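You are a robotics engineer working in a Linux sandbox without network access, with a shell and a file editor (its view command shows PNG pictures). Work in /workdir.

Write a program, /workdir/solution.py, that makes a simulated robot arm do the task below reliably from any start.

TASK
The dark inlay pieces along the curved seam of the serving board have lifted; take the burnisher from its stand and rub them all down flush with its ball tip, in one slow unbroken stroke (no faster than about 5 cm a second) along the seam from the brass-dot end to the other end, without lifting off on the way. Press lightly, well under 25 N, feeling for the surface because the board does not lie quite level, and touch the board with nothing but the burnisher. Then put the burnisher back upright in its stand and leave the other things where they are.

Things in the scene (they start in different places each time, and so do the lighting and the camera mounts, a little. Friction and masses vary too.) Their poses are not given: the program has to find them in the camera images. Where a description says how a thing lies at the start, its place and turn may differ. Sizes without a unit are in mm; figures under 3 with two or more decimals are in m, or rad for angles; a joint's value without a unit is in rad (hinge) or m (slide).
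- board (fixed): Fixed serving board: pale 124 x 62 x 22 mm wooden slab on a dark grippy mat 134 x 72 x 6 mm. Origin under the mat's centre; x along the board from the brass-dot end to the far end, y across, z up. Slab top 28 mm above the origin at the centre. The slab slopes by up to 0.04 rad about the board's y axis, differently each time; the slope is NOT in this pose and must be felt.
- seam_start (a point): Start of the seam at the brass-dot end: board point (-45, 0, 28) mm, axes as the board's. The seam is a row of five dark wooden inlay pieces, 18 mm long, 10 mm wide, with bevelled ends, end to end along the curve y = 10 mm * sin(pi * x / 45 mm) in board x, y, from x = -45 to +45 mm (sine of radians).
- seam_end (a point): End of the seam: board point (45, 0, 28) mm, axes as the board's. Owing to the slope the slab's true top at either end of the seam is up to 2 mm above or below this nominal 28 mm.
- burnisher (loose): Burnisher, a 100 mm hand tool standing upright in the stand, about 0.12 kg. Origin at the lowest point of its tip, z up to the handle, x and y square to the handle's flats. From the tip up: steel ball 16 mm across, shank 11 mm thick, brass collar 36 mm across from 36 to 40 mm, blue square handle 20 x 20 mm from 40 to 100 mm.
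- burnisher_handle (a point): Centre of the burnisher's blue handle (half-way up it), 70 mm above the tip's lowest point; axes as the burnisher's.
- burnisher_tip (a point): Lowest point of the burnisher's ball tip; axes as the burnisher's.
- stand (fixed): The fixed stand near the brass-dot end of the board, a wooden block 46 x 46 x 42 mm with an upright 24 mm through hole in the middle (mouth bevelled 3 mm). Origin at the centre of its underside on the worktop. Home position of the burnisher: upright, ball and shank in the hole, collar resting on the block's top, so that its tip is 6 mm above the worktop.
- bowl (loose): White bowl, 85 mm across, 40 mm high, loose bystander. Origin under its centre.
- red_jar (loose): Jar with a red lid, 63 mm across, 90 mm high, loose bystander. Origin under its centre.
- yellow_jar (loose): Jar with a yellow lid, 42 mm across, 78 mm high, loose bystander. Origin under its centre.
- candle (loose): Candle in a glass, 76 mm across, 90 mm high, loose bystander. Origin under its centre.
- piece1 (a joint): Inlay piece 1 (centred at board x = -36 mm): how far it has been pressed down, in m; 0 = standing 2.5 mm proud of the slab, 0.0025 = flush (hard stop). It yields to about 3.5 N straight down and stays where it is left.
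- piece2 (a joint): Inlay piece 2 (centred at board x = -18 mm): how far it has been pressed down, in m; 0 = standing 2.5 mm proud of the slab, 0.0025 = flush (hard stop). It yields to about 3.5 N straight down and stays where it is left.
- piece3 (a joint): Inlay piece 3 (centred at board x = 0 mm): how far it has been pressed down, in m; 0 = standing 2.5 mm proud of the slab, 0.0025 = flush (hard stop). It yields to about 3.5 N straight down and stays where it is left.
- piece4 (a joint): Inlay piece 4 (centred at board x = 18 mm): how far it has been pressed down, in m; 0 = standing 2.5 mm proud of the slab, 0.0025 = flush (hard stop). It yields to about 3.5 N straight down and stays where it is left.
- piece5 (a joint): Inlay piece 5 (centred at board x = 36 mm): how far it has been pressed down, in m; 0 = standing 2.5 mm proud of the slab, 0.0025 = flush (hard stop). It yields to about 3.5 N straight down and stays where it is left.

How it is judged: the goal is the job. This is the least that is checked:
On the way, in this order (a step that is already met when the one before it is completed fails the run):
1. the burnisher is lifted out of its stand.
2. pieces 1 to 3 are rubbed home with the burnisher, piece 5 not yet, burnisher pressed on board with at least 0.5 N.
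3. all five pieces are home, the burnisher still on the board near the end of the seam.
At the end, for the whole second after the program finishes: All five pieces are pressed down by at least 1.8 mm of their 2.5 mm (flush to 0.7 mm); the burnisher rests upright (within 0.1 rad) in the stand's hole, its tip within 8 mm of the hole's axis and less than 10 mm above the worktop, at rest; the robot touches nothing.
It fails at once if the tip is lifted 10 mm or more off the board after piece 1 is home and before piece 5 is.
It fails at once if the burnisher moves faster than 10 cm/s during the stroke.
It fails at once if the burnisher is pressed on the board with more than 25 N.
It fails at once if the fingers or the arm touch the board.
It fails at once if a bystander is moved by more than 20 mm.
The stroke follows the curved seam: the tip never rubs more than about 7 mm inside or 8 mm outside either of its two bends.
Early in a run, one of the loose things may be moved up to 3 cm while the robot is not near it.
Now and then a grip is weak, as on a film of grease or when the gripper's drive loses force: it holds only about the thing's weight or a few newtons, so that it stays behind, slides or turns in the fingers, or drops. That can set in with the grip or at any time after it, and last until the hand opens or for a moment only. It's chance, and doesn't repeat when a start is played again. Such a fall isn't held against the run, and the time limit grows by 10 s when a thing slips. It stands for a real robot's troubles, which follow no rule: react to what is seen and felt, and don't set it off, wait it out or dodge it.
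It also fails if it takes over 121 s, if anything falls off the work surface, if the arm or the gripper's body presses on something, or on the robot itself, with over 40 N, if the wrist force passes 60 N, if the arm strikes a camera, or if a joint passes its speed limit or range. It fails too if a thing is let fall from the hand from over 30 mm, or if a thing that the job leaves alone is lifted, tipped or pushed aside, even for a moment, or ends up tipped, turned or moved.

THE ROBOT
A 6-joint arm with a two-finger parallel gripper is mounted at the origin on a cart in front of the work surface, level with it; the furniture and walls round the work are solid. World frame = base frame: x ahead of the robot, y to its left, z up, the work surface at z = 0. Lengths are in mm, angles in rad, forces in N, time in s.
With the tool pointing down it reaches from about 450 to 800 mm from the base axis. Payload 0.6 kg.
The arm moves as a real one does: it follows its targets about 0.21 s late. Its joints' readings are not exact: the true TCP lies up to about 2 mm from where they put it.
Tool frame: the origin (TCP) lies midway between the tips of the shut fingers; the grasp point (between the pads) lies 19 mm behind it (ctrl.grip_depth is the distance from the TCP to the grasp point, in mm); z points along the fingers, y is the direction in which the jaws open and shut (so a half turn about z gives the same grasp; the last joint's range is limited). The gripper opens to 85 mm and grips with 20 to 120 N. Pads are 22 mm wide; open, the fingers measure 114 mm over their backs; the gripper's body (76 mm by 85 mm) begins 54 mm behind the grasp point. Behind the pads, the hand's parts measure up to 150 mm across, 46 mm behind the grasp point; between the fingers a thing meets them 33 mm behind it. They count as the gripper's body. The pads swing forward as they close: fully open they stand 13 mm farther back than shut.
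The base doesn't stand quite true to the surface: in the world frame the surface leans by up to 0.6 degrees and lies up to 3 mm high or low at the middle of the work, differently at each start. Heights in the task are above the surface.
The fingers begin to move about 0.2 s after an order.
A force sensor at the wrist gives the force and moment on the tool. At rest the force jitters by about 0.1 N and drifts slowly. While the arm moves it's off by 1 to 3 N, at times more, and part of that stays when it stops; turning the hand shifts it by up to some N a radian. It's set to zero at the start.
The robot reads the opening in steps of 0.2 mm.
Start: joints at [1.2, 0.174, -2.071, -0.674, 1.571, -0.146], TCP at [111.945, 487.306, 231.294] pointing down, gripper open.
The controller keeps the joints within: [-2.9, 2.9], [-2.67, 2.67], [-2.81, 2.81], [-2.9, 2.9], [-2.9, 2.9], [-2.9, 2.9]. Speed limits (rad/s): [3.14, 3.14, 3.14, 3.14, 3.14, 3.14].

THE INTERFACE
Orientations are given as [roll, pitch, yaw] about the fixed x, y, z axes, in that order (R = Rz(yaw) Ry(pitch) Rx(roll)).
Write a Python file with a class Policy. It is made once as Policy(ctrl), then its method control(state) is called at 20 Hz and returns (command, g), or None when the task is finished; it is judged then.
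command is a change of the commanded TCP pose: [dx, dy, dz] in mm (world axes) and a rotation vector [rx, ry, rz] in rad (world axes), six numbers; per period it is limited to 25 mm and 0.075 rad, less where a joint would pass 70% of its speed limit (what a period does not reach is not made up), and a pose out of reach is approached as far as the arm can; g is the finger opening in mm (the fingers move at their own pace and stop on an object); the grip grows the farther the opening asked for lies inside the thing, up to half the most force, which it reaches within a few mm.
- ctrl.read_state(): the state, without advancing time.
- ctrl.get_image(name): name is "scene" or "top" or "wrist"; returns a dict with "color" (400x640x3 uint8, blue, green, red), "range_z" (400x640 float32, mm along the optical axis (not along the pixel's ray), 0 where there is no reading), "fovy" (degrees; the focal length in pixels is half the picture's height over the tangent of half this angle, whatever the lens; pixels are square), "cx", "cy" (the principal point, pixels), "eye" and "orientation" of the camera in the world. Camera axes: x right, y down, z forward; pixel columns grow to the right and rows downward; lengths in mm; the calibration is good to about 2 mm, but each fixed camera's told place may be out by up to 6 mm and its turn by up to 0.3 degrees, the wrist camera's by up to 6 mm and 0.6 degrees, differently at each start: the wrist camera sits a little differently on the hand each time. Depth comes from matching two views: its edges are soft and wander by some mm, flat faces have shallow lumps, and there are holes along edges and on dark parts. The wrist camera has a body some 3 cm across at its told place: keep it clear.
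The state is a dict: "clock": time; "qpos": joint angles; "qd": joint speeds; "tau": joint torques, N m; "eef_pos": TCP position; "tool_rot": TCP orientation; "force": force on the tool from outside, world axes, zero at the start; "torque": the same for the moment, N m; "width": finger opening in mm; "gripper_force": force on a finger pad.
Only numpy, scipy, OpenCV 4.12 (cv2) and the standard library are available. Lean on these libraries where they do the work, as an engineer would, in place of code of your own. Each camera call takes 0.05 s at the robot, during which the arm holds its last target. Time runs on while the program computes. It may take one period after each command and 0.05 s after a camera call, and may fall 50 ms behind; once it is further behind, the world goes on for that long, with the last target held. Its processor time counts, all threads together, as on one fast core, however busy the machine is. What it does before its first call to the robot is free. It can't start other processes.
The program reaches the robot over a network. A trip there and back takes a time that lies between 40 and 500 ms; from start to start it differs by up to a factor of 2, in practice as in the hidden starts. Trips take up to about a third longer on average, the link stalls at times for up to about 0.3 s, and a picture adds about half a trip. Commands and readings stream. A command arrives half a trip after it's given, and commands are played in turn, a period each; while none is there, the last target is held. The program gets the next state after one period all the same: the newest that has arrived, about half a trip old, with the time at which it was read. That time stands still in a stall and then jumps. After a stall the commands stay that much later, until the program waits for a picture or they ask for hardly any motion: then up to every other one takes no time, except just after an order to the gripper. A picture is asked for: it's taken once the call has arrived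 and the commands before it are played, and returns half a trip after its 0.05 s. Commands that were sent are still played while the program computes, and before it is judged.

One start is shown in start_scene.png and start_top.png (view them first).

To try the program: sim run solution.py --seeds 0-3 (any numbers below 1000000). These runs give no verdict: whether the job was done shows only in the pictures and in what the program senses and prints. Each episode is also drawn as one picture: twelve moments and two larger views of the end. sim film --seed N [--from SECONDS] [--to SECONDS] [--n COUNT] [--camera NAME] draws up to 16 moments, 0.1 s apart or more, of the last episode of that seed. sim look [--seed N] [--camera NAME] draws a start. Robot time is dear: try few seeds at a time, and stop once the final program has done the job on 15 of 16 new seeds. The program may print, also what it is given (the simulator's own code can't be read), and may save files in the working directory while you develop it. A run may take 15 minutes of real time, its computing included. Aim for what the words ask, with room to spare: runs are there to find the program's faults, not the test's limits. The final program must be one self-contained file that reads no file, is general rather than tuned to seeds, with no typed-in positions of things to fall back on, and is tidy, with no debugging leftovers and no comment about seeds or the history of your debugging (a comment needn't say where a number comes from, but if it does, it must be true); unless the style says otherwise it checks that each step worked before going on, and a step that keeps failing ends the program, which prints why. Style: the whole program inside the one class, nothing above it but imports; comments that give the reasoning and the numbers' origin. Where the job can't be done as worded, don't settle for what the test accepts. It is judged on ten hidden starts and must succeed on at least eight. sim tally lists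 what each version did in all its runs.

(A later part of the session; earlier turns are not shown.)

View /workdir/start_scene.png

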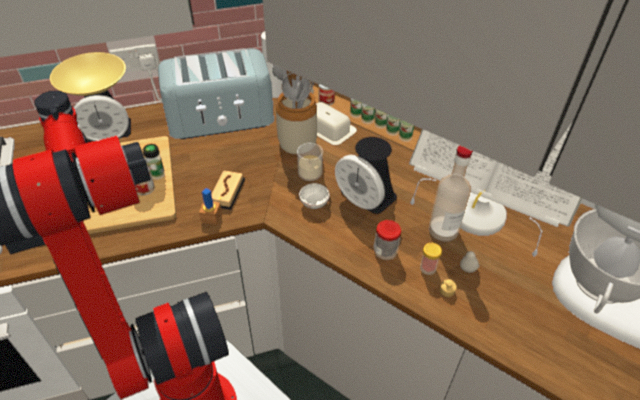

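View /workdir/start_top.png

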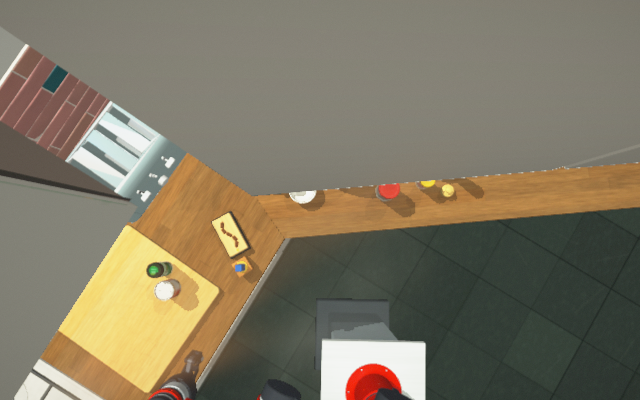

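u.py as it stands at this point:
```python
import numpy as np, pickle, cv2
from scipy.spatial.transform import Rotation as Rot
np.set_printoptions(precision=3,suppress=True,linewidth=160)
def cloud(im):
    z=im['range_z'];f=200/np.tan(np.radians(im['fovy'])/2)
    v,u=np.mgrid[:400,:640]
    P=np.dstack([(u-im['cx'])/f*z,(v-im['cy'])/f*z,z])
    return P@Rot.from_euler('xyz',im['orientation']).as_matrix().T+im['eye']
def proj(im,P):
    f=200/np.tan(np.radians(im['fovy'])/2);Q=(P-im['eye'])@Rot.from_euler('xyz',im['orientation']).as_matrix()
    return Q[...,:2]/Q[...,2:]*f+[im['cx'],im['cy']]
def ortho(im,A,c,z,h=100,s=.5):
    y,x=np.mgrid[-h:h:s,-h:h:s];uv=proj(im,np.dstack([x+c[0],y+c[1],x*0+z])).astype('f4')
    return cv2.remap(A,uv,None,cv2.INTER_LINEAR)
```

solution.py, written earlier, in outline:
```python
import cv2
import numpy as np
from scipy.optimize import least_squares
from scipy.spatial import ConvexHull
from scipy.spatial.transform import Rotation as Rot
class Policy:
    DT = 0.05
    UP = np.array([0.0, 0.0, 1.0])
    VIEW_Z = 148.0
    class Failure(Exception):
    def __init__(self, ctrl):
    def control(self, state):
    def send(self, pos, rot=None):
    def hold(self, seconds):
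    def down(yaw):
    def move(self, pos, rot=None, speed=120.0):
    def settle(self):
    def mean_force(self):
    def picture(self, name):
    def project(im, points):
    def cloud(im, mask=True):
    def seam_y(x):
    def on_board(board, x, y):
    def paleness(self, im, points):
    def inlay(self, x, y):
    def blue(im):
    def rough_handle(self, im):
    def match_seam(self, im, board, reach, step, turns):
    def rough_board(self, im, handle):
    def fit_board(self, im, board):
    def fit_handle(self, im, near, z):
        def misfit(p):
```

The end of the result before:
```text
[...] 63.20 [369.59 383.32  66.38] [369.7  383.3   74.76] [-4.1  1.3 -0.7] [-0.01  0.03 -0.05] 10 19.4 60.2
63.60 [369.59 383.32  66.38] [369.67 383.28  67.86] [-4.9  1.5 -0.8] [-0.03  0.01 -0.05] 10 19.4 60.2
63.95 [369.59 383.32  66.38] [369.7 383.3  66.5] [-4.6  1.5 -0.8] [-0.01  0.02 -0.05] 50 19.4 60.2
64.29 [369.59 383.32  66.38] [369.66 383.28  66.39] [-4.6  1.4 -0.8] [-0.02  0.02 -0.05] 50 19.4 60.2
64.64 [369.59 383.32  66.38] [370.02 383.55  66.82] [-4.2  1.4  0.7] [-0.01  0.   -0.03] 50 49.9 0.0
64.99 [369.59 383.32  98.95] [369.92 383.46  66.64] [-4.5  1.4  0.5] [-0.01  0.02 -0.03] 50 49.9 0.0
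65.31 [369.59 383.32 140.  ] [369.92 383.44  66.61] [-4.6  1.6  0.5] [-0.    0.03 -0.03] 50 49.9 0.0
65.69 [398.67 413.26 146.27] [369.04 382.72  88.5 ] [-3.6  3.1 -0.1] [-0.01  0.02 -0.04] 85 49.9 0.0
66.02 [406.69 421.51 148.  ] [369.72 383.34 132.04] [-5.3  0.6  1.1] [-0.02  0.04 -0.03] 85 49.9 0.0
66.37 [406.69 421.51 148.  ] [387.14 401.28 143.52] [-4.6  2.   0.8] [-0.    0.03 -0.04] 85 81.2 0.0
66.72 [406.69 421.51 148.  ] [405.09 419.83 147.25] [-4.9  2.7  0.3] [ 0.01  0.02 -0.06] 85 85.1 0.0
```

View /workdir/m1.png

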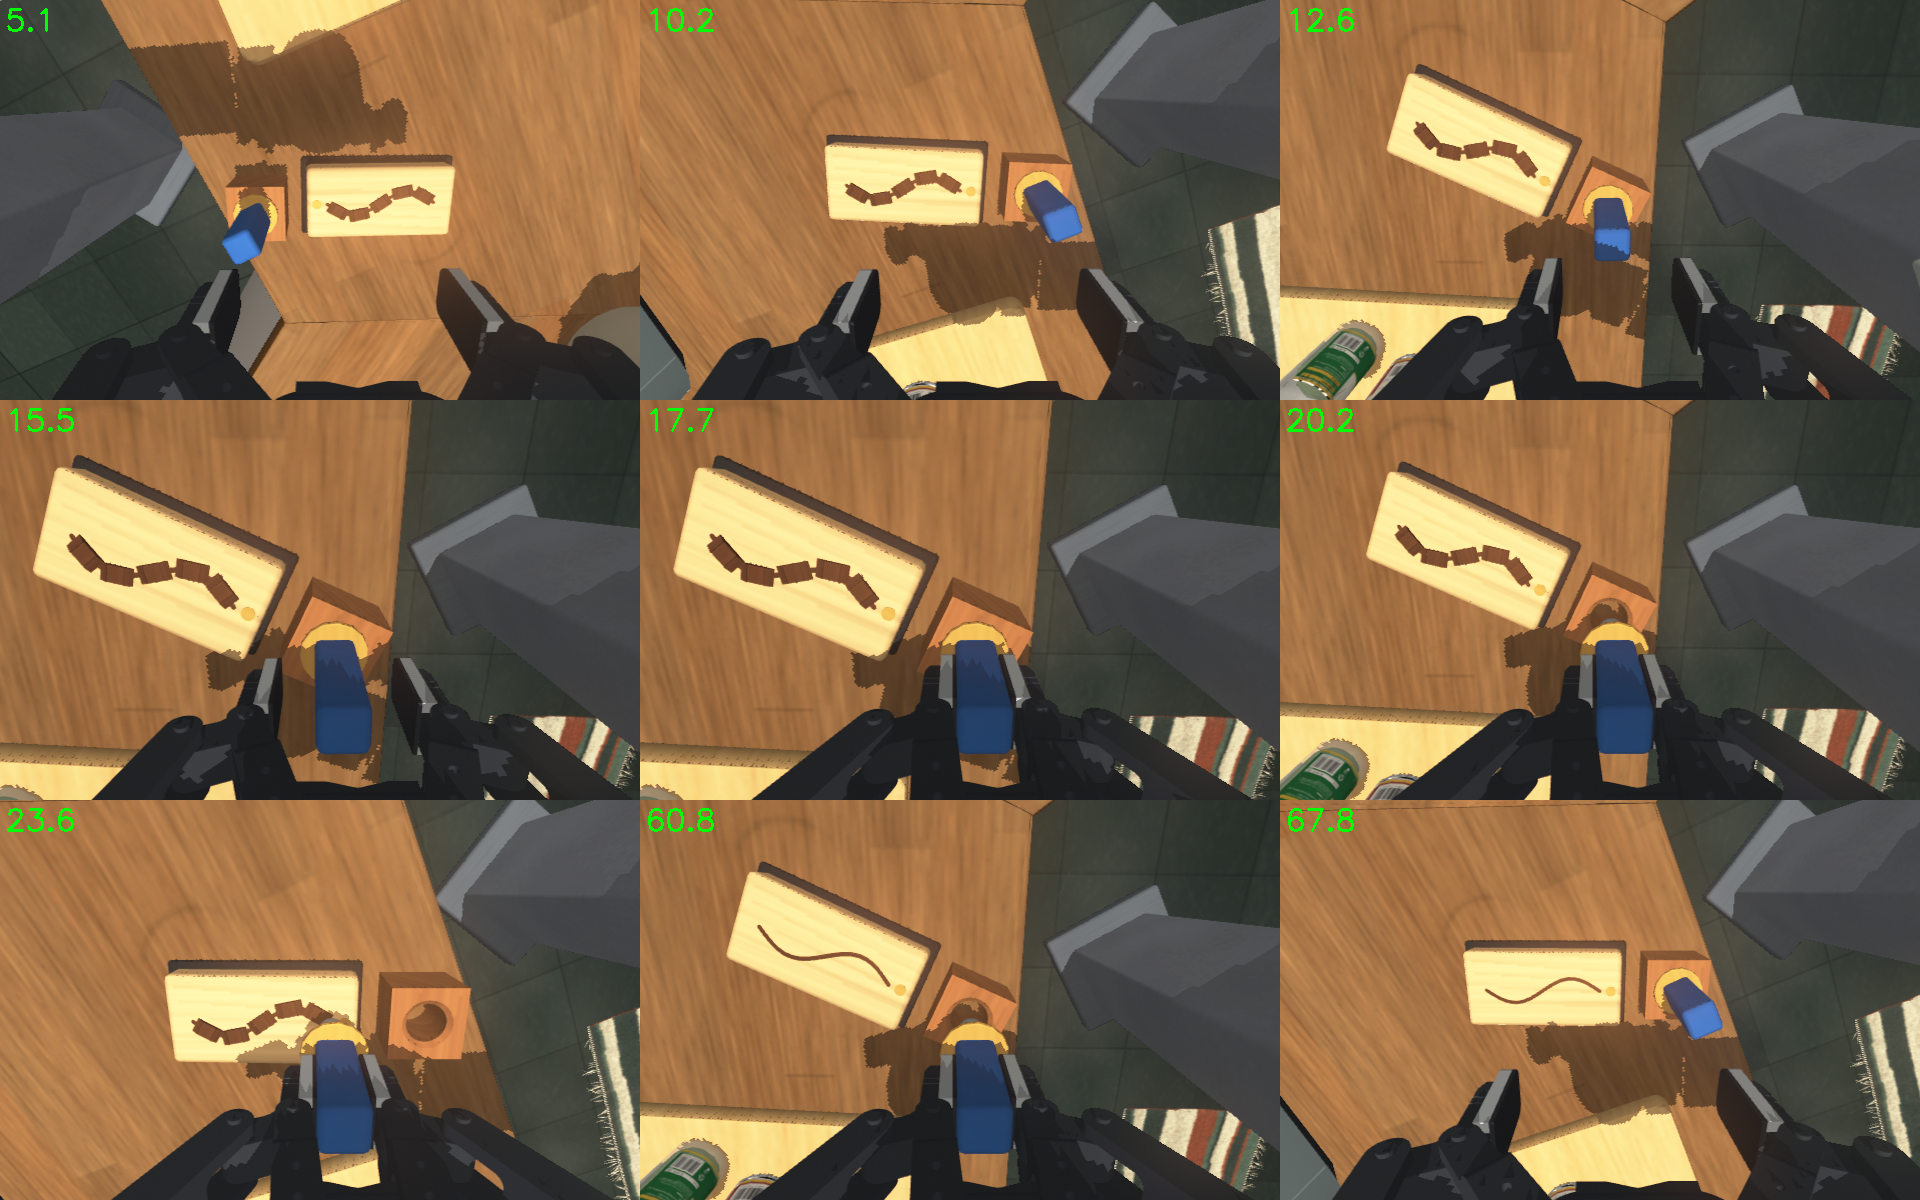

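```bash
cd /workdir; cat > t2.py <<'E'
from u import *
import time,sys
from scipy.optimize import least_squares
from scipy.spatial import ConvexHull
from solution import Policy
L,I=pickle.load(open('d/r3809.pkl','rb'))
class C:
    def get_image(s,n): return s.im
c=C();self=Policy(c)
def fit(im,centre,rot,w):
    mask=self.blue(im).astype('u1')
    outline=max(cv2.findContours(mask,0,1)[0],key=cv2.contourArea)[:,0]
    inner=cv2.erode(cv2.drawContours(mask*0,[outline],0,1,-1),np.ones((9,9)))>0
    pts=self.cloud(im,inner);pts=pts[::len(pts)//200+1]
    half=np.array([8,8,28]);box=half*np.array([[a,b,c] for a in(-1,1) for b in (-1,1) for c in (-1,1)])
    def mis(p):
        R=(Rot.from_rotvec(p[3:6])*rot).as_matrix()
        e=ConvexHull(self.project(im,box@R.T+p[:3])).equations
        q=np.abs((pts-p[:3])@R)-half
        return np.r_[(outline@e[:,:2].T+e[:,2]).max(1)-p[6],w*(np.linalg.norm(np.maximum(q,0),axis=1)+np.minimum(q.max(1),0)-2)]
    f=least_squares(mis,np.r_[centre,0,0,0,2],loss='soft_l1',x_scale=[1,1,1,.03,.03,.03,1],max_nfev=40)
    return f.x[:3],Rot.from_rotvec(f.x[3:6])*rot,f.x[6],np.abs(f.fun[:len(outline)]).mean(),np.abs(f.fun[len(outline):]).mean(),len(pts)
for w in (1,3):
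  for n,st,im,pos,rv,me in I[2:]:
    self.rot=R=Rot.from_rotvec(rv);self.mount_error=I[-1][5];c.im=im;im=self.picture(n);t=time.time()
    held=st['width']<25
    g=pos+[0,0,14] if held else np.array([369,383,79.])
    ce,r,*o=fit(im,g+np.random.randn(3)*5,Rot.from_rotvec(np.random.randn(3)*.1)*Rot.from_euler('z',R.as_euler('xyz')[2] if held else 1.05),w)
    print(held,'c',ce,'axis',r.apply([0,0,1]),'tip',R.inv().apply(ce-r.apply([0,0,70])-st['eef_pos']),np.array(o),'%.2f'%(time.time()-t))
E
python3 t2.py
```

```text
False c [369.129 383.467  79.562] axis [ 0.005 -0.009  1.   ] tip [  6.188  52.951 138.409] [  1.505   0.389   0.439 176.   ] 0.02
False c [369.534 383.18   79.734] axis [ 0.001 -0.002  1.   ] tip [ -0.211   0.038 125.247] [  1.777   0.586   0.441 191.   ] 0.02
False c [369.161 383.343  79.805] axis [ 0.017 -0.01   1.   ] tip [-1.889  0.18  55.55 ] [  3.427   0.541   0.464 198.   ] 0.02
True c [368.971 382.956  79.784] axis [ 0.011 -0.009  1.   ] tip [-1.542  0.593 55.724] [  3.399   0.619   0.478 199.   ] 0.02
True c [368.808 382.847 125.542] axis [ 0.012 -0.009  1.   ] tip [-1.581  0.642 55.789] [  3.387   0.612   0.432 199.   ] 0.02
True c [414.394 420.171 109.066] axis [ 0.006 -0.011  1.   ] tip [-1.338  0.641 55.718] [  3.348   0.642   0.453 198.   ] 0.02
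True c [368.828 382.898 125.625] axis [ 0.011 -0.009  1.   ] tip [-1.525  0.553 55.733] [  3.359   0.614   0.437 199.   ] 0.03
False c [369.071 383.391  79.541] axis [ 0.009 -0.007  1.   ] tip [  8.35   53.008 138.435] [  1.611   0.429   0.479 172.   ] 0.02
False c [369.198 383.391  79.499] axis [ 0.003 -0.011  1.   ] tip [  6.293  52.707 138.471] [  1.447   0.421   1.277 176.   ] 0.02
False c [369.714 383.094  79.694] axis [-0.009  0.003  1.   ] tip [  0.776  -0.017 125.283] [  1.641   0.664   1.219 191.   ] 0.02
False c [369.282 383.284  79.75 ] axis [ 0.013 -0.008  1.   ] tip [-1.422  0.15  55.61 ] [  3.416   0.587   1.309 198.   ] 0.02
True c [369.105 382.884  79.68 ] axis [ 0.006 -0.006  1.   ] tip [-0.937  0.575 55.833] [  3.384   0.694   1.294 199.   ] 0.02
True c [368.895 382.797 125.47 ] axis [ 0.008 -0.008  1.   ] tip [-1.168  0.577 55.864] [  3.331   0.64    1.232 199.   ] 0.01
True c [414.471 420.072 108.978] axis [ 0.005 -0.008  1.   ] tip [-1.038  0.685 55.808] [  3.438   0.722   1.239 198.   ] 0.01
True c [368.896 382.857 125.563] axis [ 0.006 -0.007  1.   ] tip [-1.083  0.491 55.798] [  3.252   0.628   1.267 199.   ] 0.01
False c [369.201 383.339  79.499] axis [ 0.004 -0.007  1.   ] tip [  8.635  52.63  138.479] [  1.544   0.46    1.4   172.   ] 0.02
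```

```bash
cd /workdir; cat > solution.py <<'E'
from itertools import product

import cv2
import numpy as np
from scipy.optimize import least_squares
from scipy.spatial import ConvexHull
from scipy.spatial.transform import Rotation as Rot


class Policy:
    """Takes the burnisher, rubs the inlay flush in one stroke and puts it back.

    The job is a generator that yields one command a period. Units: mm, rad, N, s.
    A command shows in the readings up to about 1 s later (network and servo lag), so
    the cameras bring the tip within a few mm and the force sensor does only the rest.
    A board pose is [x, y, z of the slab top's centre, yaw, slope along the board].
    """

    DT = 0.05
    UP = np.array([0.0, 0.0, 1.0])

    # Sizes from the task description.
    SEAM_END = 45.0         # the seam runs from -45 to +45 along the board
    PIECES = (-36, -18, 0, 18, 36)
    SLAB_TOP = 28.0
    HANDLE_CENTRE = 70.0    # above the tip
    HANDLE_WIDTH = 20.0
    HOLE_DEPTH = 36.0       # from the stand's top to the tip at home

    # Measured in depth pictures: the wrist reaches 280 mm above the TCP and the wall
    # cupboards hang down to 450 mm. This passes below them and 39 mm above the handle.
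    VIEW_HEIGHT = 145.0
    # TCP above the tip. The handle's top meets the hand at 48, which leaves 10 mm for
    # the camera's height error and for sliding.
    GRIP_HEIGHT = 58.0
    CARRY_HEIGHT = HOLE_DEPTH + 12   # tip above home: clears the stand by 12 mm
    OPEN, SHUT = 50.0, 10.0          # 15 mm of room each side; full grip (reads 60 N)

    PRESS = 8.5       # over twice the 3.5 N a piece needs, a third of the 25 N limit
    MIN_PRESS = 5.5   # below this the stroke no longer surely pushes a piece home
    # Slow enough that the way covered before a lost press is noticed (about 7 mm) is
    # well under a piece's 18 mm: no piece can be skipped.
    STROKE_SPEED = 6.0

    class Failure(Exception):
        """A step could not be done; the text says why."""

    def __init__(self, ctrl):
        cv2.setNumThreads(1)
        self.ctrl = ctrl
        self.state = None
        self.pos = self.rot = None        # commanded TCP pose
        self.opening = 85.0
        self.mount_error = np.zeros(3)    # of the wrist camera's told place, tool axes
        self.board = None
        self.inlay_tone = None            # the pieces' paleness in this lighting
        self.home = None                  # the tip's place in the stand
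        self.tip = self.axis = None       # the held burnisher's tip and axis, tool frame
        self.force_zero = 0.0
        self.steps = self.job()

    def control(self, state):
        self.state = state
        try:
            return next(self.steps, None)
        except self.Failure as why:
            print(f"Stopped at {state['clock']:.1f} s: {why}.")
            return None

    def note(self, text):
        print(f"{self.state['clock']:.1f} s: {text}.")

    # ------------------------------------------------------------------ the job

    def job(self):
        yield from self.survey()
        yield from self.take()
        for _ in range(2):
            yield from self.stroke()
            picture = yield from self.carry_back()
            proud = self.proud_pieces(picture)
            if not proud:
                break
            self.note(f"pieces {proud} still stand proud")
        yield from self.put_in_stand()
        yield from self.check_home()
        if proud:
            raise self.Failure(f"pieces {proud} would not go flush")
        self.note("all five pieces are flush and the burnisher is upright in its stand")

    def survey(self):
        """Finds the board and the burnisher, and calibrates the wrist camera."""
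        handle, board = self.rough_layout()
        middle = np.r_[(handle[:2] + board[:2]) / 2, self.VIEW_HEIGHT]
        self.pos, self.rot = self.hand_pose()
        yield from self.move(middle, self.down(board[3] + np.pi / 2))
        yield from self.settle()
        # The very first reading lies some mm off the controller's target, while a
        # settled one lies on it: count the commands from here.
        self.pos, self.rot = self.hand_pose()
        views = [self.picture("wrist")]
        # A half turn reverses the camera's sideways mounting error, so two views give
        # the truth (mean) and the error (half the difference). Turning a little less
        # makes the hand go the short way, with the camera on the side away from the arm.
        yield from self.move(middle, self.down(board[3] - np.pi / 2 + 0.06))
        yield from self.settle()
        views.append(self.picture("wrist"))

        first, second = (self.fit_board(view, board) for view in views)
        self.board = (first + second) / 2
        self.mount_error = self.rot.inv().apply(np.r_[(second - first)[:2] / 2, 0])
        if np.linalg.norm(self.mount_error) > 14:   # stated: 6 mm, 0.6 degrees, 2 mm
            raise self.Failure("the two views of the board disagree")
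        centres = self.seam(np.array([self.PIECES]), second)
        self.inlay_tone = np.median(self.paleness(views[1], centres))
        handle = np.mean([self.fit_standing(view, handle)[0] for view in views], axis=0)
        self.home = handle - self.HANDLE_CENTRE * self.UP

    def take(self):
        """Grips the handle by its flats and lifts the burnisher clear of the stand."""
        for _ in range(4):
            self.opening = self.OPEN
            centre, turn = yield from self.look_at_stand()
            # Of the four ways to face the flats take the one nearest to 1.3 rad right of
            # the arm: near the stroke's yaw, and the last joint stays within about 2.1.
            wish = np.arctan2(centre[1], centre[0]) - 1.3
            yaw = turn.as_euler("xyz")[2]
            yaw += np.round((wish - yaw) / (np.pi / 2)) * np.pi / 2
            grasp = centre + (self.GRIP_HEIGHT - self.HANDLE_CENTRE) * self.UP
            yield from self.move(grasp + 60 * self.UP, self.down(yaw))
            yield from self.move(grasp, speed=60)
            yield from self.hold(0.3)
            if not (yield from self.close_hand()):
                self.note("no firm grip on the handle")
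                yield from self.open_hand()
                continue
            self.tip = np.array([0, 0, self.GRIP_HEIGHT])
            self.axis = np.array([0, 0, -1.0])
            # With the jaws along the board, drag pushes the handle against a pad
            # instead of swivelling it between the pads.
            along = self.down(self.board[3] - np.pi / 2)
            yield from self.move(grasp + self.CARRY_HEIGHT * self.UP, along, speed=45)
            picture = yield from self.look()
            if self.gripping() and self.find_in_hand(picture) < 4:
                self.force_zero = self.state["force"][2]
                return
            self.note("the burnisher slipped on lifting")
            if self.state["width"] > self.HANDLE_WIDTH - 4:
                self.find_in_hand(picture)
                yield from self.put_in_stand()
        raise self.Failure("the burnisher cannot be lifted out of its stand")

    def stroke(self):
        """Rubs the whole seam; after a slip it goes on from where the tip is."""
        start = self.seam(-self.SEAM_END)
        yield from self.move_tip(np.r_[start[:2], self.tip_place()[2]], speed=50)
        self.find_in_hand((yield from self.look()))
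        # 4 mm clears a proud piece's 2.5 mm. The force is zeroed here, after the last
        # turn and the last fast move, since both shift the sensor.
        hover = min(self.tip_place()[2], start[2] + 4)
        yield from self.move_tip(np.r_[start[:2], hover], speed=25)
        yield from self.zero_force()
        x = -self.SEAM_END
        for _ in range(5):
            yield from self.land(x)
            if (yield from self.rub(x)):
                return
            self.note("the pressure was lost during the stroke")
            self.find_in_hand((yield from self.look()))
            x = self.to_board(self.board, self.tip_place())[0]
            x = np.clip(x, -self.SEAM_END, self.SEAM_END)
        raise self.Failure("the burnisher keeps losing its pressure on the seam")

    def land(self, x):
        """Presses the tip on the seam at x, renewing the grip if the handle slides."""
        spot = self.seam(x)
        for attempt in range(4):
            if attempt:
                self.note("the grip is too weak to press with")
                yield from self.regrip(attempt)
            yield from self.move_tip(np.r_[spot[:2], self.tip_place()[2]], speed=15)
            # The cameras give the gap to about 1 mm and the press bends the arm by
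            # another: no force 3.5 mm below the slab's top means that the handle slides.
            if self.gripping() and (yield from self.press(self.MIN_PRESS + 1, spot[2] - 3.5)):
                return
        raise self.Failure("the burnisher cannot be pressed on the board")

    def rub(self, start):
        """Follows the seam from x = start to its end; False if the pressure is lost."""
        depth = self.tip_place()[2] - self.seam(start)[2]
        force = self.PRESS
        path = np.arange(start, self.SEAM_END, self.STROKE_SPEED * self.DT)
        # A second's wait at the end lets the readings of the last stretch come in.
        for x in np.r_[path, [self.SEAM_END] * 20]:
            force += 0.3 * (self.force() - force)
            if force < self.MIN_PRESS or not self.gripping():
                return False
            # The seen slope is fed forward and the felt force trims it. On the measured
            # stiffness of about 10 N/mm, 0.05 mm/s per N settles in 2 s, slow enough for
            # the 1 s delay. Above 14 N the tip backs off faster.
            depth += (0.05 * (force - self.PRESS) + 0.15 * max(force - 14, 0)) * self.DT
            yield self.send(self.seam(x) + depth * self.UP - self.rot.apply(self.tip))
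        return True

    def regrip(self, attempt):
        """Lets go and grips again with the tip resting on the board.

        Lifting off would break the stroke, and a weak grip might drop the burnisher.
        Left alone on its ball it topples in about 0.4 s, so it is stood upright first
        and the fingers part only for a moment, a little farther at each attempt.
        """
        self.find_in_hand((yield from self.look()))
        tip = self.tip_place()
        slab = self.seam(self.to_board(self.board, tip)[0])[2]
        yield from self.move_tip(np.r_[tip[:2], min(tip[2], slab + 1)], speed=15)
        yield from self.hold(0.5)
        self.opening = self.HANDLE_WIDTH + 2 + 6 * attempt
        yield from self.hold((2 + attempt) * self.DT)
        yield from self.close_hand()
        self.find_in_hand((yield from self.look()))

    def carry_back(self):
        """Brings the tip over the stand's hole and returns a picture from there."""
        start, above_hole = self.seam(-self.SEAM_END), self.home + self.CARRY_HEIGHT * self.UP
        # Carried low, a slipping burnisher lands on the board still between the pads.
        yield from self.move_tip(self.tip_place() + 8 * self.UP, speed=20)
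        yield from self.move_tip(start + 8 * self.UP, speed=45)
        for _ in range(3):
            # One that has slid down would strike the stand's side: look before crossing.
            yield from self.move_tip(np.r_[start[:2], above_hole[2]], speed=30)
            if self.find_in_hand((yield from self.look())) < 3 and self.gripping():
                yield from self.move_tip(above_hole, speed=50)
                picture = yield from self.look()
                self.find_in_hand(picture)
                return picture
            self.note("the burnisher slipped on the way back")
            yield from self.move_tip(np.r_[start[:2], min(self.tip_place()[2], start[2] + 4)], speed=20)
            yield from self.land(-self.SEAM_END)
        raise self.Failure("the burnisher keeps slipping on the way back")

    def put_in_stand(self):
        """Lowers the burnisher until its collar is felt on the stand, and lets go."""
        height = self.tip_place()[2] - self.home[2]
        yield from self.move_tip(self.home + height * self.UP, speed=20)
        for command in self.move_tip(self.home + min(height, 2.5) * self.UP, speed=20):
            if self.force() > 15:
                yield from self.move(self.hand_pose()[0] + 10 * self.UP)
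                raise self.Failure("the burnisher does not go into its stand")
            yield command
        yield from self.zero_force()
        # A weak grip slides without any force showing, but 2 mm past home the collar
        # rests on the stand either way.
        yield from self.press(3, self.home[2] - 2)
        yield from self.move(np.r_[self.pos[:2], self.hand_pose()[0][2]])
        yield from self.open_hand()

    def check_home(self):
        centre, turn = yield from self.look_at_stand()
        offset = centre - self.HANDLE_CENTRE * self.UP - self.home
        lean = np.linalg.norm(turn.apply(self.UP)[:2])
        # The shank has 6.5 mm of play in the hole; a seated collar lies flat.
        if np.linalg.norm(offset[:2]) > 7 or abs(offset[2]) > 3 or lean > 0.08:
            raise self.Failure("the burnisher is not seated in its stand")

    def look_at_stand(self):
        """Rises clear of the handle and returns its centre and turn, seen from above."""
        yield from self.move(np.r_[self.pos[:2], self.VIEW_HEIGHT], speed=90)
        yaw = self.rot.as_euler("xyz")[2]
        yield from self.move(np.r_[self.home[:2], self.VIEW_HEIGHT], self.down(yaw))
        picture = yield from self.look()
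        return self.fit_standing(picture, self.home + self.HANDLE_CENTRE * self.UP)

    # ------------------------------------------------------- motion and feeling

    @staticmethod
    def down(yaw):
        return Rot.from_euler("xyz", [np.pi, 0, yaw])

    def hand_pose(self):
        return np.array(self.state["eef_pos"]), Rot.from_euler("xyz", self.state["tool_rot"])

    def tip_place(self):
        return self.pos + self.rot.apply(self.tip)

    def force(self):
        return self.state["force"][2] - self.force_zero

    def gripping(self):
        """True if the fingers stand on the handle with at least half their usual force."""
        return abs(self.state["width"] - self.HANDLE_WIDTH) < 4 and self.state["gripper_force"] > 30

    def send(self, pos, rot=None):
        """The command that puts the target at the given pose."""
        rot = self.rot if rot is None else rot
        command = np.r_[pos - self.pos, (rot * self.rot.inv()).as_rotvec()]
        self.pos, self.rot = pos, rot
        return command, self.opening

    def hold(self, seconds, until=lambda: False):
        """Keeps the target for a time; ends early, with True, once `until` holds."""
        for _ in range(round(seconds / self.DT)):
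            if until():
                return True
            yield self.send(self.pos)
        return False

    def settle(self):
        yield from self.hold(0.7)
        yield from self.hold(2.5, until=lambda: np.abs(self.state["qd"]).max() < 0.015)
        yield from self.hold(0.2)

    def move(self, pos, rot=None, speed=120.0, turn_speed=0.9):
        """A straight, eased move. The speeds are means; the peaks are 1.5 times as high."""
        pos0, rot0 = self.pos, self.rot
        turn = np.zeros(3) if rot is None else (rot * rot0.inv()).as_rotvec()
        seconds = max(np.linalg.norm(pos - pos0) / speed, np.linalg.norm(turn) / turn_speed)
        for t in np.linspace(0, 1, int(seconds / self.DT) + 4)[1:]:
            share = t * t * (3 - 2 * t)
            yield self.send(pos0 + share * (pos - pos0), Rot.from_rotvec(share * turn) * rot0)

    def move_tip(self, place, speed):
        """Moves the tip, tilting the hand to right a burnisher that has swivelled in it."""
        rot = self.rot
        axis = rot.apply(self.axis)
        if np.linalg.norm(axis[:2]) > 0.03:   # twice the scatter of the measured lean
            rot = Rot.align_vectors([self.UP], [axis])[0] * rot
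        yield from self.move(place - rot.apply(self.tip), rot, speed, turn_speed=0.15)

    def zero_force(self):
        yield from self.settle()
        readings = []
        for command in self.hold(0.25):
            yield command
            readings.append(self.state["force"][2])
        self.force_zero = np.mean(readings)

    def press(self, force, floor):
        """Lowers the tip until it feels `force` (True) or has reached z = floor (False)."""
        while self.force() < force:
            if self.tip_place()[2] < floor:
                return (yield from self.hold(1.0, until=lambda: self.force() >= force))
            # The joints' readings stop with the tip. Going fast only while the target is
            # within 0.9 mm of them bounds the force near 12 N, however late they come.
            lead = self.state["eef_pos"][2] - self.pos[2]
            yield self.send(self.pos - (2.0 if lead < 0.9 else 0.3) * self.DT * self.UP)
        return True

    def close_hand(self):
        self.opening = self.SHUT
        yield from self.hold(0.7)
        return (yield from self.hold(1.5, until=self.gripping))

    def open_hand(self):
        self.opening = self.OPEN
        if not (yield from self.hold(3, until=lambda: self.state["width"] > self.OPEN - 5)):
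            raise self.Failure("the hand does not open")

    # ------------------------------------------------------------------ cameras

    def picture(self, name):
        picture = dict(self.ctrl.get_image(name))
        self.state = self.ctrl.read_state()
        picture["R"] = Rot.from_euler("xyz", picture["orientation"]).as_matrix()
        picture["f"] = len(picture["color"]) / 2 / np.tan(np.radians(picture["fovy"]) / 2)
        if name == "wrist":
            picture["eye"] = picture["eye"] - self.rot.apply(self.mount_error)
        return picture

    def look(self):
        """A wrist picture at rest. The call waits for the queue, the hold for the servo."""
        yield from self.hold(0.6)
        return self.picture("wrist")

    @staticmethod
    def project(picture, points):
        local = (points - picture["eye"]) @ picture["R"]
        return local[..., :2] / local[..., 2:] * picture["f"] + [picture["cx"], picture["cy"]]

    @staticmethod
    def cloud(picture, mask=True):
        """World points of the masked pixels that have a depth."""
        v, u = np.nonzero(mask & (picture["range_z"] > 0))
        rays = np.c_[u - picture["cx"], v - picture["cy"], np.full(len(u), picture["f"])] / picture["f"]
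        return (rays * picture["range_z"][v, u, None]) @ picture["R"].T + picture["eye"]

    def rough_layout(self):
        """The handle's place and the board's pose, to about 1 cm, from a fixed camera."""
        for name in ("top", "scene") * 2:
            picture = self.picture(name)
            _, labels, stats, _ = cv2.connectedComponentsWithStats(self.blue(picture, 1.3))
            for label in 1 + np.argsort(-stats[1:, cv2.CC_STAT_AREA])[:5]:
                points = self.cloud(picture, labels == label)
                points = points[(points[:, 2] > 30) & (points[:, 2] < 125)]   # handle: 46 to 106
                if len(points) < 5:
                    continue
                handle = np.median(points, axis=0)
                guess = np.r_[handle[:2], self.SLAB_TOP, 0, 0]
                board = self.match_seam(picture, guess, 150, 2, np.arange(0, 180, 5))
                if board is not None:
                    # The seam looks the same from both ends; the stand marks its start.
                    if self.to_board(board, handle)[0] > 0:
                        board[3] -= np.pi
                    return handle, board
        raise self.Failure("the fixed cameras do not show the burnisher and the board")

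    # ---------------------------------------------------------------- the board

    @staticmethod
    def seam_y(x):
        return 10 * np.sin(np.pi * x / 45)

    @staticmethod
    def on_board(board, x, y):
        """World points of the slab's top at board coordinates x, y."""
        cx, cy, z, yaw, slope = board
        c, s = np.cos(yaw), np.sin(yaw)
        return np.stack([cx + c * x - s * y, cy + s * x + c * y, z + slope * x], axis=-1)

    @staticmethod
    def to_board(board, points):
        return Rot.from_euler("z", -board[3]).apply(points - board[:3])

    def seam(self, x, board=None):
        return self.on_board(self.board if board is None else board, x, self.seam_y(x))

    def paleness(self, picture, points):
        """Green over red at a grid of world points, which shadows change little.

        Measured: about 0.6 on the inlay, 0.8 on the slab in shade, 0.95 in the light.
        """
        pixels = self.project(picture, points).astype(np.float32)
        bgr = cv2.remap(picture["color"], pixels, None, cv2.INTER_LINEAR,
                        borderMode=cv2.BORDER_REPLICATE).astype(np.float32)
        return bgr[..., 1] / (bgr[..., 2] + 1)

    def match_seam(self, picture, board, reach, step, turns):
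        """The board pose that best shows the seam, or None.

        Searches `reach` mm round `board` in `step` mm, turned by each of `turns` degrees.
        """
        y, x = np.mgrid[-24:24.1:step, -56:56.1:step]   # the slab without its rim
        gradient = np.pi / 4.5 * np.cos(np.pi * x / 45)
        # A 9 mm band along the curve, cut square to it (gradient -0.7) at both ends.
        inlay = np.abs(y - self.seam_y(x)) < 4.5 * np.hypot(1, gradient)
        inlay &= np.abs(x - 0.7 * y) < 43
        pattern = cv2.GaussianBlur((~inlay).astype(np.float32), (0, 0), 1.5 / step)
        y, x = np.mgrid[-24 - reach:24.1 + reach:step, -56 - reach:56.1 + reach:step]
        best_score, best = 0.75, None   # true matches score about 0.9 or more
        for turn in np.radians(turns):
            trial = board + [0, 0, 0, turn, 0]
            plan = self.paleness(picture, self.on_board(trial, x, y) + 1.5 * self.UP)
            # Capping at the shaded slab's tone takes shadow edges out of the match.
            plan = np.minimum(plan, np.percentile(plan, 2) + 0.2).astype(np.float32)
            plan = cv2.GaussianBlur(plan, (0, 0), 1 / step)
            _, score, _, (u, v) = cv2.minMaxLoc(cv2.matchTemplate(plan, pattern, cv2.TM_CCOEFF_NORMED))
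            if score > best_score:
                trial[:3] = self.on_board(trial, u * step - reach, v * step - reach)
                best_score, best = score, trial
        return best

    def fit_board(self, picture, guess):
        """The board's pose in a wrist picture: place from the seam, slope from depth."""
        board = self.match_seam(picture, guess, 30, 1, np.arange(-8, 9, 2))
        if board is not None:
            x, y, z = self.to_board(board, self.cloud(picture)).T
            bare = (abs(x) < 54) & (abs(y) < 24) & (abs(z) < 18) & (abs(y - self.seam_y(x)) > 10)
            if bare.sum() < 500:
                raise self.Failure("the wrist camera gives no depth on the slab")
            terms = np.c_[np.ones(bare.sum()), x[bare], y[bare]]
            plane = least_squares(lambda p: terms @ p - z[bare], np.zeros(3), loss="soft_l1").x
            board += [0, 0, plane[0], 0, plane[1]]
            board = self.match_seam(picture, board, 6, 0.5, np.arange(-3, 3.1, 0.5))
        if board is None:
            raise self.Failure("the wrist camera does not show the seam")
        return board

    def proud_pieces(self, picture):
        """Numbers of the pieces that show 10 mm wide; a flush one shows as a thin line."""
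        across, along = np.mgrid[-10:10:0.5, -5:5:0.5]
        proud = []
        for number, centre in enumerate(self.PIECES, 1):
            x = centre + along
            tone = self.paleness(picture, self.on_board(self.board, x, self.seam_y(x) + across))
            dark_width = 20 * np.mean(tone < self.inlay_tone + 0.08)
            if dark_width > 6:
                proud.append(number)
        return proud

    # ------------------------------------------------------------ the burnisher

    @staticmethod
    def blue(picture, ratio=1.15):
        """Blue over green measures 1.3 to 1.6 on the handle and about 1.05 on grey things."""
        b, g, r = cv2.split(picture["color"].astype(np.float32))
        return ((b > ratio * g + 4) & (b > 0.9 * r)).astype(np.uint8)

    def fit_handle(self, picture, centre, turns):
        """The handle's centre and turn, fitted to its outline and depth from first guesses."""
        mask = cv2.morphologyEx(self.blue(picture), cv2.MORPH_OPEN, np.ones((3, 3)))
        contours = cv2.findContours(mask, cv2.RETR_EXTERNAL, cv2.CHAIN_APPROX_NONE)[0]
        contours = [contour for contour in contours if cv2.contourArea(contour) > 400]
        if not contours:
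            raise self.Failure("the burnisher is out of sight")
        expected = tuple(self.project(picture, centre))
        outline = max(contours, key=lambda contour: cv2.pointPolygonTest(contour, expected, True))[:, 0]
        # Depth is soft along edges: use about 200 points from well inside the outline.
        inside = cv2.erode(cv2.fillPoly(np.zeros_like(mask), [outline], 1), np.ones((9, 9)))
        points = self.cloud(picture, inside > 0)
        points = points[::len(points) // 200 + 1]
        # The 20 x 20 x 60 handle has rounded edges: a core box with a 2 mm skin. The
        # skin's thickness in pixels is fitted along with the pose.
        half = np.array([8.0, 8.0, 28.0])
        corners = half * list(product((-1, 1), repeat=3))

        def misfit(p):
            axes = Rot.from_rotvec(p[3:6]).as_matrix()
            sides = ConvexHull(self.project(picture, corners @ axes.T + p[:3])).equations
            off_outline = (outline @ sides[:, :2].T + sides[:, 2]).max(axis=1) - p[6]
            beyond = np.abs((points - p[:3]) @ axes) - half
            off_core = np.linalg.norm(np.maximum(beyond, 0), axis=1) + np.minimum(beyond.max(axis=1), 0)
            return np.r_[off_outline, 2.5 * (off_core - 2)]   # 1 mm is about 2.5 pixels

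        fits = [least_squares(misfit, np.r_[centre, turn.as_rotvec(), 2], loss="soft_l1",
                              x_scale=[1, 1, 1, 0.03, 0.03, 0.03, 1], max_nfev=50) for turn in turns]
        fit = min(fits, key=lambda result: result.cost)
        if np.median(np.abs(fit.fun)) > 2.5:
            raise self.Failure("the blue thing in sight does not have the handle's shape")
        return fit.x[:3], Rot.from_rotvec(fit.x[3:6])

    def fit_standing(self, picture, centre):
        """As fit_handle, for an upright handle: its flats repeat every quarter turn."""
        centre, turn = self.fit_handle(picture, centre, [Rot.from_euler("z", a) for a in (0, 0.5, 1)])
        if np.linalg.norm(turn.apply(self.UP)[:2]) > 0.3:
            raise self.Failure("the burnisher is not standing upright")
        return centre, turn

    def find_in_hand(self, picture):
        """Measures the held burnisher's tip and axis; returns how far the tip has slipped."""
        pos, rot = self.hand_pose()
        expected = pos + rot.apply(self.tip + self.HANDLE_CENTRE * self.axis)
        swivels = [rot * Rot.from_euler("y", np.pi + a) for a in (0, -0.3, 0.3)]
        centre, turn = self.fit_handle(picture, expected, swivels)
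        axis = (rot.inv() * turn).apply(self.UP)
        axis *= -np.sign(axis[2])   # the box fits either way up
        centre = rot.inv().apply(centre - pos)
        # Beyond 0.7 rad, righting it would bring the hand's body down to the stand.
        if np.linalg.norm(centre) > 35 or -axis[2] < np.cos(0.7):
            raise self.Failure("the burnisher has fallen or swung out of the fingers")
        before, self.tip, self.axis = self.tip, centre - self.HANDLE_CENTRE * axis, axis
        return np.linalg.norm(self.tip - before)
E
cat >> harness.txt <<'E'
    def find_in_hand(s, p):
        d = super().find_in_hand(p); print('   hand %.1f' % s.state['clock'], s.tip, s.axis[:2], 'moved %.1f' % d); return d
    def survey(s):
        yield from super().survey(); print('   board', s.board, 'home', s.to_board(s.board, s.home), 'mount', s.mount_error, 'tone %.2f' % s.inlay_tone)
    def rub(s, x):
        F = []; g = super().rub(x); d0 = s.tip_place()[2] - s.seam(x)[2]
        try:
            while True:
                c = next(g); F.append(s.force()); yield c
        except StopIteration as e:
            print('   rub F', np.percentile(F or [0], [0, 50, 100]), 'depth %.2f %.2f' % (d0, s.tip_place()[2] - s.seam(s.to_board(s.board, s.tip_place())[0])[2])); return e.value
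    def look_at_stand(s):
        c, t = yield from super().look_at_stand(); print('   stand', c - s.home - [0, 0, 70], t.apply(s.UP)[:2]); return c, t
E
cat solution.py harness.txt > dbg.py; sim run dbg.py --seeds 2-5
```

```text
seed 2: stopped at 0.67 s: the program stopped with an error, or used up its computing time (0.67 s)
  peaks (forces smoothed over 0.04 s; joint_speed as a share of its limit): {'wrist_N': 0.05, 'joint_speed': 0.0}
  printed:
    Traceback (most recent call last):
      File "/workdir/dbg.py", line 567, in control
        r = super().control(st)
      File "/workdir/dbg.py", line 65, in control
        return next(self.steps, None)
      File "/workdir/dbg.py", line 76, in job
        yield from self.survey()
      File "/workdir/dbg.py", line 577, in survey
        yield from super().survey(); print('   board', s.board, 'home', s.to_board(s.board, s.home), 'mount', s.mount_error, 'tone %.2f' % s.inlay_tone)
        ^^^^^^^^^^^^^^^^^^^^^^^^^^^
      File "/workdir/dbg.py", line 93, in survey
        handle, board = self.rough_layout()
                        ~~~~~~~~~~~~~~~~~^^
      File "/workdir/dbg.py", line 389, in rough_layout
        picture = self.picture(name)
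      File "/workdir/dbg.py", line 361, in picture
        picture = dict(self.ctrl.get_image(name))
                       ~~~~~~~~~~~~~~~~~~~^^^^^^
      File "/workdir/dbg.py", line 560, in get_image
        im = s.c.get_image(n); s.ims.append((n, s.c.read_state(), im, s.p.pos.copy(), s.p.rot.as_rotvec(), s.p.mount_error.copy())); return im
                                                                      ^^^^^^^^^^^^
    AttributeError: 'NoneType' object has no attribute 'copy'
    
    During handling of the above exception, another exception occurred:
    
    Traceback (most recent call last):
      File "/workdir/dbg.py", line 571, in control
        n = 'd/r%d.pkl' % (s.ctrl.ims[0][2]['eye'][0] * 1000 % 10000); print('saved', n)
                           ~~~~~~~~~~^^^
    IndexError: list index out of range
seed 3: stopped at 0.84 s: the program stopped with an error, or used up its computing time (0.84 s)
  peaks (forces smoothed over 0.04 s; joint_speed as a share of its limit): {'wrist_N': 0.43, 'joint_speed': 0.0}
  printed:
    Traceback (most recent call last):
      File "/workdir/dbg.py", line 567, in control
        r = super().control(st)
      File "/workdir/dbg.py", line 65, in control
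        return next(self.steps, None)
      File "/workdir/dbg.py", line 76, in job
        yield from self.survey()
      File "/workdir/dbg.py", line 577, in survey
        yield from super().survey(); print('   board', s.board, 'home', s.to_board(s.board, s.home), 'mount', s.mount_error, 'tone %.2f' % s.inlay_tone)
        ^^^^^^^^^^^^^^^^^^^^^^^^^^^
      File "/workdir/dbg.py", line 93, in survey
        handle, board = self.rough_layout()
                        ~~~~~~~~~~~~~~~~~^^
      File "/workdir/dbg.py", line 389, in rough_layout
        picture = self.picture(name)
      File "/workdir/dbg.py", line 361, in picture
        picture = dict(self.ctrl.get_image(name))
                       ~~~~~~~~~~~~~~~~~~~^^^^^^
      File "/workdir/dbg.py", line 560, in get_image
        im = s.c.get_image(n); s.ims.append((n, s.c.read_state(), im, s.p.pos.copy(), s.p.rot.as_rotvec(), s.p.mount_error.copy())); return im
                                                                      ^^^^^^^^^^^^
    AttributeError: 'NoneType' object has no attribute 'copy'
    
    During handling of the above exception, another exception occurred:
    
    Traceback (most recent call last):
      File "/workdir/dbg.py", line 571, in control
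        n = 'd/r%d.pkl' % (s.ctrl.ims[0][2]['eye'][0] * 1000 % 10000); print('saved', n)
                           ~~~~~~~~~~^^^
    IndexError: list index out of range
seed 4: stopped at 0.88 s: the program stopped with an error, or used up its computing time (0.88 s)
  peaks (forces smoothed over 0.04 s; joint_speed as a share of its limit): {'wrist_N': 0.03, 'joint_speed': 0.0}
  printed:
    Traceback (most recent call last):
      File "/workdir/dbg.py", line 567, in control
        r = super().control(st)
      File "/workdir/dbg.py", line 65, in control
        return next(self.steps, None)
      File "/workdir/dbg.py", line 76, in job
        yield from self.survey()
      File "/workdir/dbg.py", line 577, in survey
        yield from super().survey(); print('   board', s.board, 'home', s.to_board(s.board, s.home), 'mount', s.mount_error, 'tone %.2f' % s.inlay_tone)
        ^^^^^^^^^^^^^^^^^^^^^^^^^^^
      File "/workdir/dbg.py", line 93, in survey
        handle, board = self.rough_layout()
                        ~~~~~~~~~~~~~~~~~^^
      File "/workdir/dbg.py", line 389, in rough_layout
        picture = self.picture(name)
      File "/workdir/dbg.py", line 361, in picture
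        picture = dict(self.ctrl.get_image(name))
                       ~~~~~~~~~~~~~~~~~~~^^^^^^
      File "/workdir/dbg.py", line 560, in get_image
        im = s.c.get_image(n); s.ims.append((n, s.c.read_state(), im, s.p.pos.copy(), s.p.rot.as_rotvec(), s.p.mount_error.copy())); return im
                                                                      ^^^^^^^^^^^^
    AttributeError: 'NoneType' object has no attribute 'copy'
    
    During handling of the above exception, another exception occurred:
    
    Traceback (most recent call last):
      File "/workdir/dbg.py", line 571, in control
        n = 'd/r%d.pkl' % (s.ctrl.ims[0][2]['eye'][0] * 1000 % 10000); print('saved', n)
                           ~~~~~~~~~~^^^
    IndexError: list index out of range
seed 5: stopped at 0.76 s: the program stopped with an error, or used up its computing time (0.76 s)
  peaks (forces smoothed over 0.04 s; joint_speed as a share of its limit): {'wrist_N': 0.06, 'joint_speed': 0.0}
  printed:
    Traceback (most recent call last):
      File "/workdir/dbg.py", line 567, in control
        r = super().control(st)
      File "/workdir/dbg.py", line 65, in control
        return next(self.steps, None)
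      File "/workdir/dbg.py", line 76, in job
        yield from self.survey()
      File "/workdir/dbg.py", line 577, in survey
        yield from super().survey(); print('   board', s.board, 'home', s.to_board(s.board, s.home), 'mount', s.mount_error, 'tone %.2f' % s.inlay_tone)
        ^^^^^^^^^^^^^^^^^^^^^^^^^^^
      File "/workdir/dbg.py", line 93, in survey
        handle, board = self.rough_layout()
                        ~~~~~~~~~~~~~~~~~^^
      File "/workdir/dbg.py", line 389, in rough_layout
        picture = self.picture(name)
      File "/workdir/dbg.py", line 361, in picture
        picture = dict(self.ctrl.get_image(name))
                       ~~~~~~~~~~~~~~~~~~~^^^^^^
      File "/workdir/dbg.py", line 560, in get_image
        im = s.c.get_image(n); s.ims.append((n, s.c.read_state(), im, s.p.pos.copy(), s.p.rot.as_rotvec(), s.p.mount_error.copy())); return im
                                                                      ^^^^^^^^^^^^
    AttributeError: 'NoneType' object has no attribute 'copy'
    
    During handling of the above exception, another exception occurred:
    
    Traceback (most recent call last):
      File "/workdir/dbg.py", line 571, in control
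        n = 'd/r%d.pkl' % (s.ctrl.ims[0][2]['eye'][0] * 1000 % 10000); print('saved', n)
                           ~~~~~~~~~~^^^
    IndexError: list index out of range
4 run
```

```bash
cd /workdir; sed -i 's/s.p.pos.copy(), s.p.rot.as_rotvec(), s.p.mount/s.p.pos, None if s.p.rot is None else s.p.rot.as_rotvec(), s.p.mount/' harness.txt; cat solution.py harness.txt > dbg.py; sim run dbg.py --seeds 2
```

```text
seed 2: ran (67.94 s, 0.47 s of it while the program computed)
  peaks (forces smoothed over 0.04 s; joint_speed as a share of its limit): {'wrist_N': 10.46, 'joint_speed': 0.41}
  printed:
       board [521.128 390.772  29.791   0.336  -0.   ] home [-101.785   -6.138  -22.884] mount [-4.563  0.985  0.   ] tone 0.62
       stand [0.115 0.07  0.129] [-0.008  0.012]
       hand 18.4 [-0.788  0.646 57.949] [ 0.007 -0.007] moved 1.0
       hand 20.9 [-0.815  0.758 57.967] [ 0.006 -0.008] moved 0.1
       rub F [ 6.517  8.423 10.831] depth 1.89 1.94
       hand 45.8 [-0.845  0.746 61.078] [ 0.006 -0.008] moved 3.1
    45.8 s: the burnisher slipped on the way back.
       hand 54.2 [-1.099  0.944 60.97 ] [ 0.01  -0.011] moved 0.3
       hand 56.7 [-0.634  0.56  60.816] [ 0.004 -0.007] moved 0.6
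       stand [1.258 0.015 0.172] [-0.    -0.007]
    66.3 s: all five pieces are flush and the burnisher is upright in its stand.
    saved d/r6157.pkl
seed 2 drawn, picture: /workdir/pics/film_8_2.png
1 run
```

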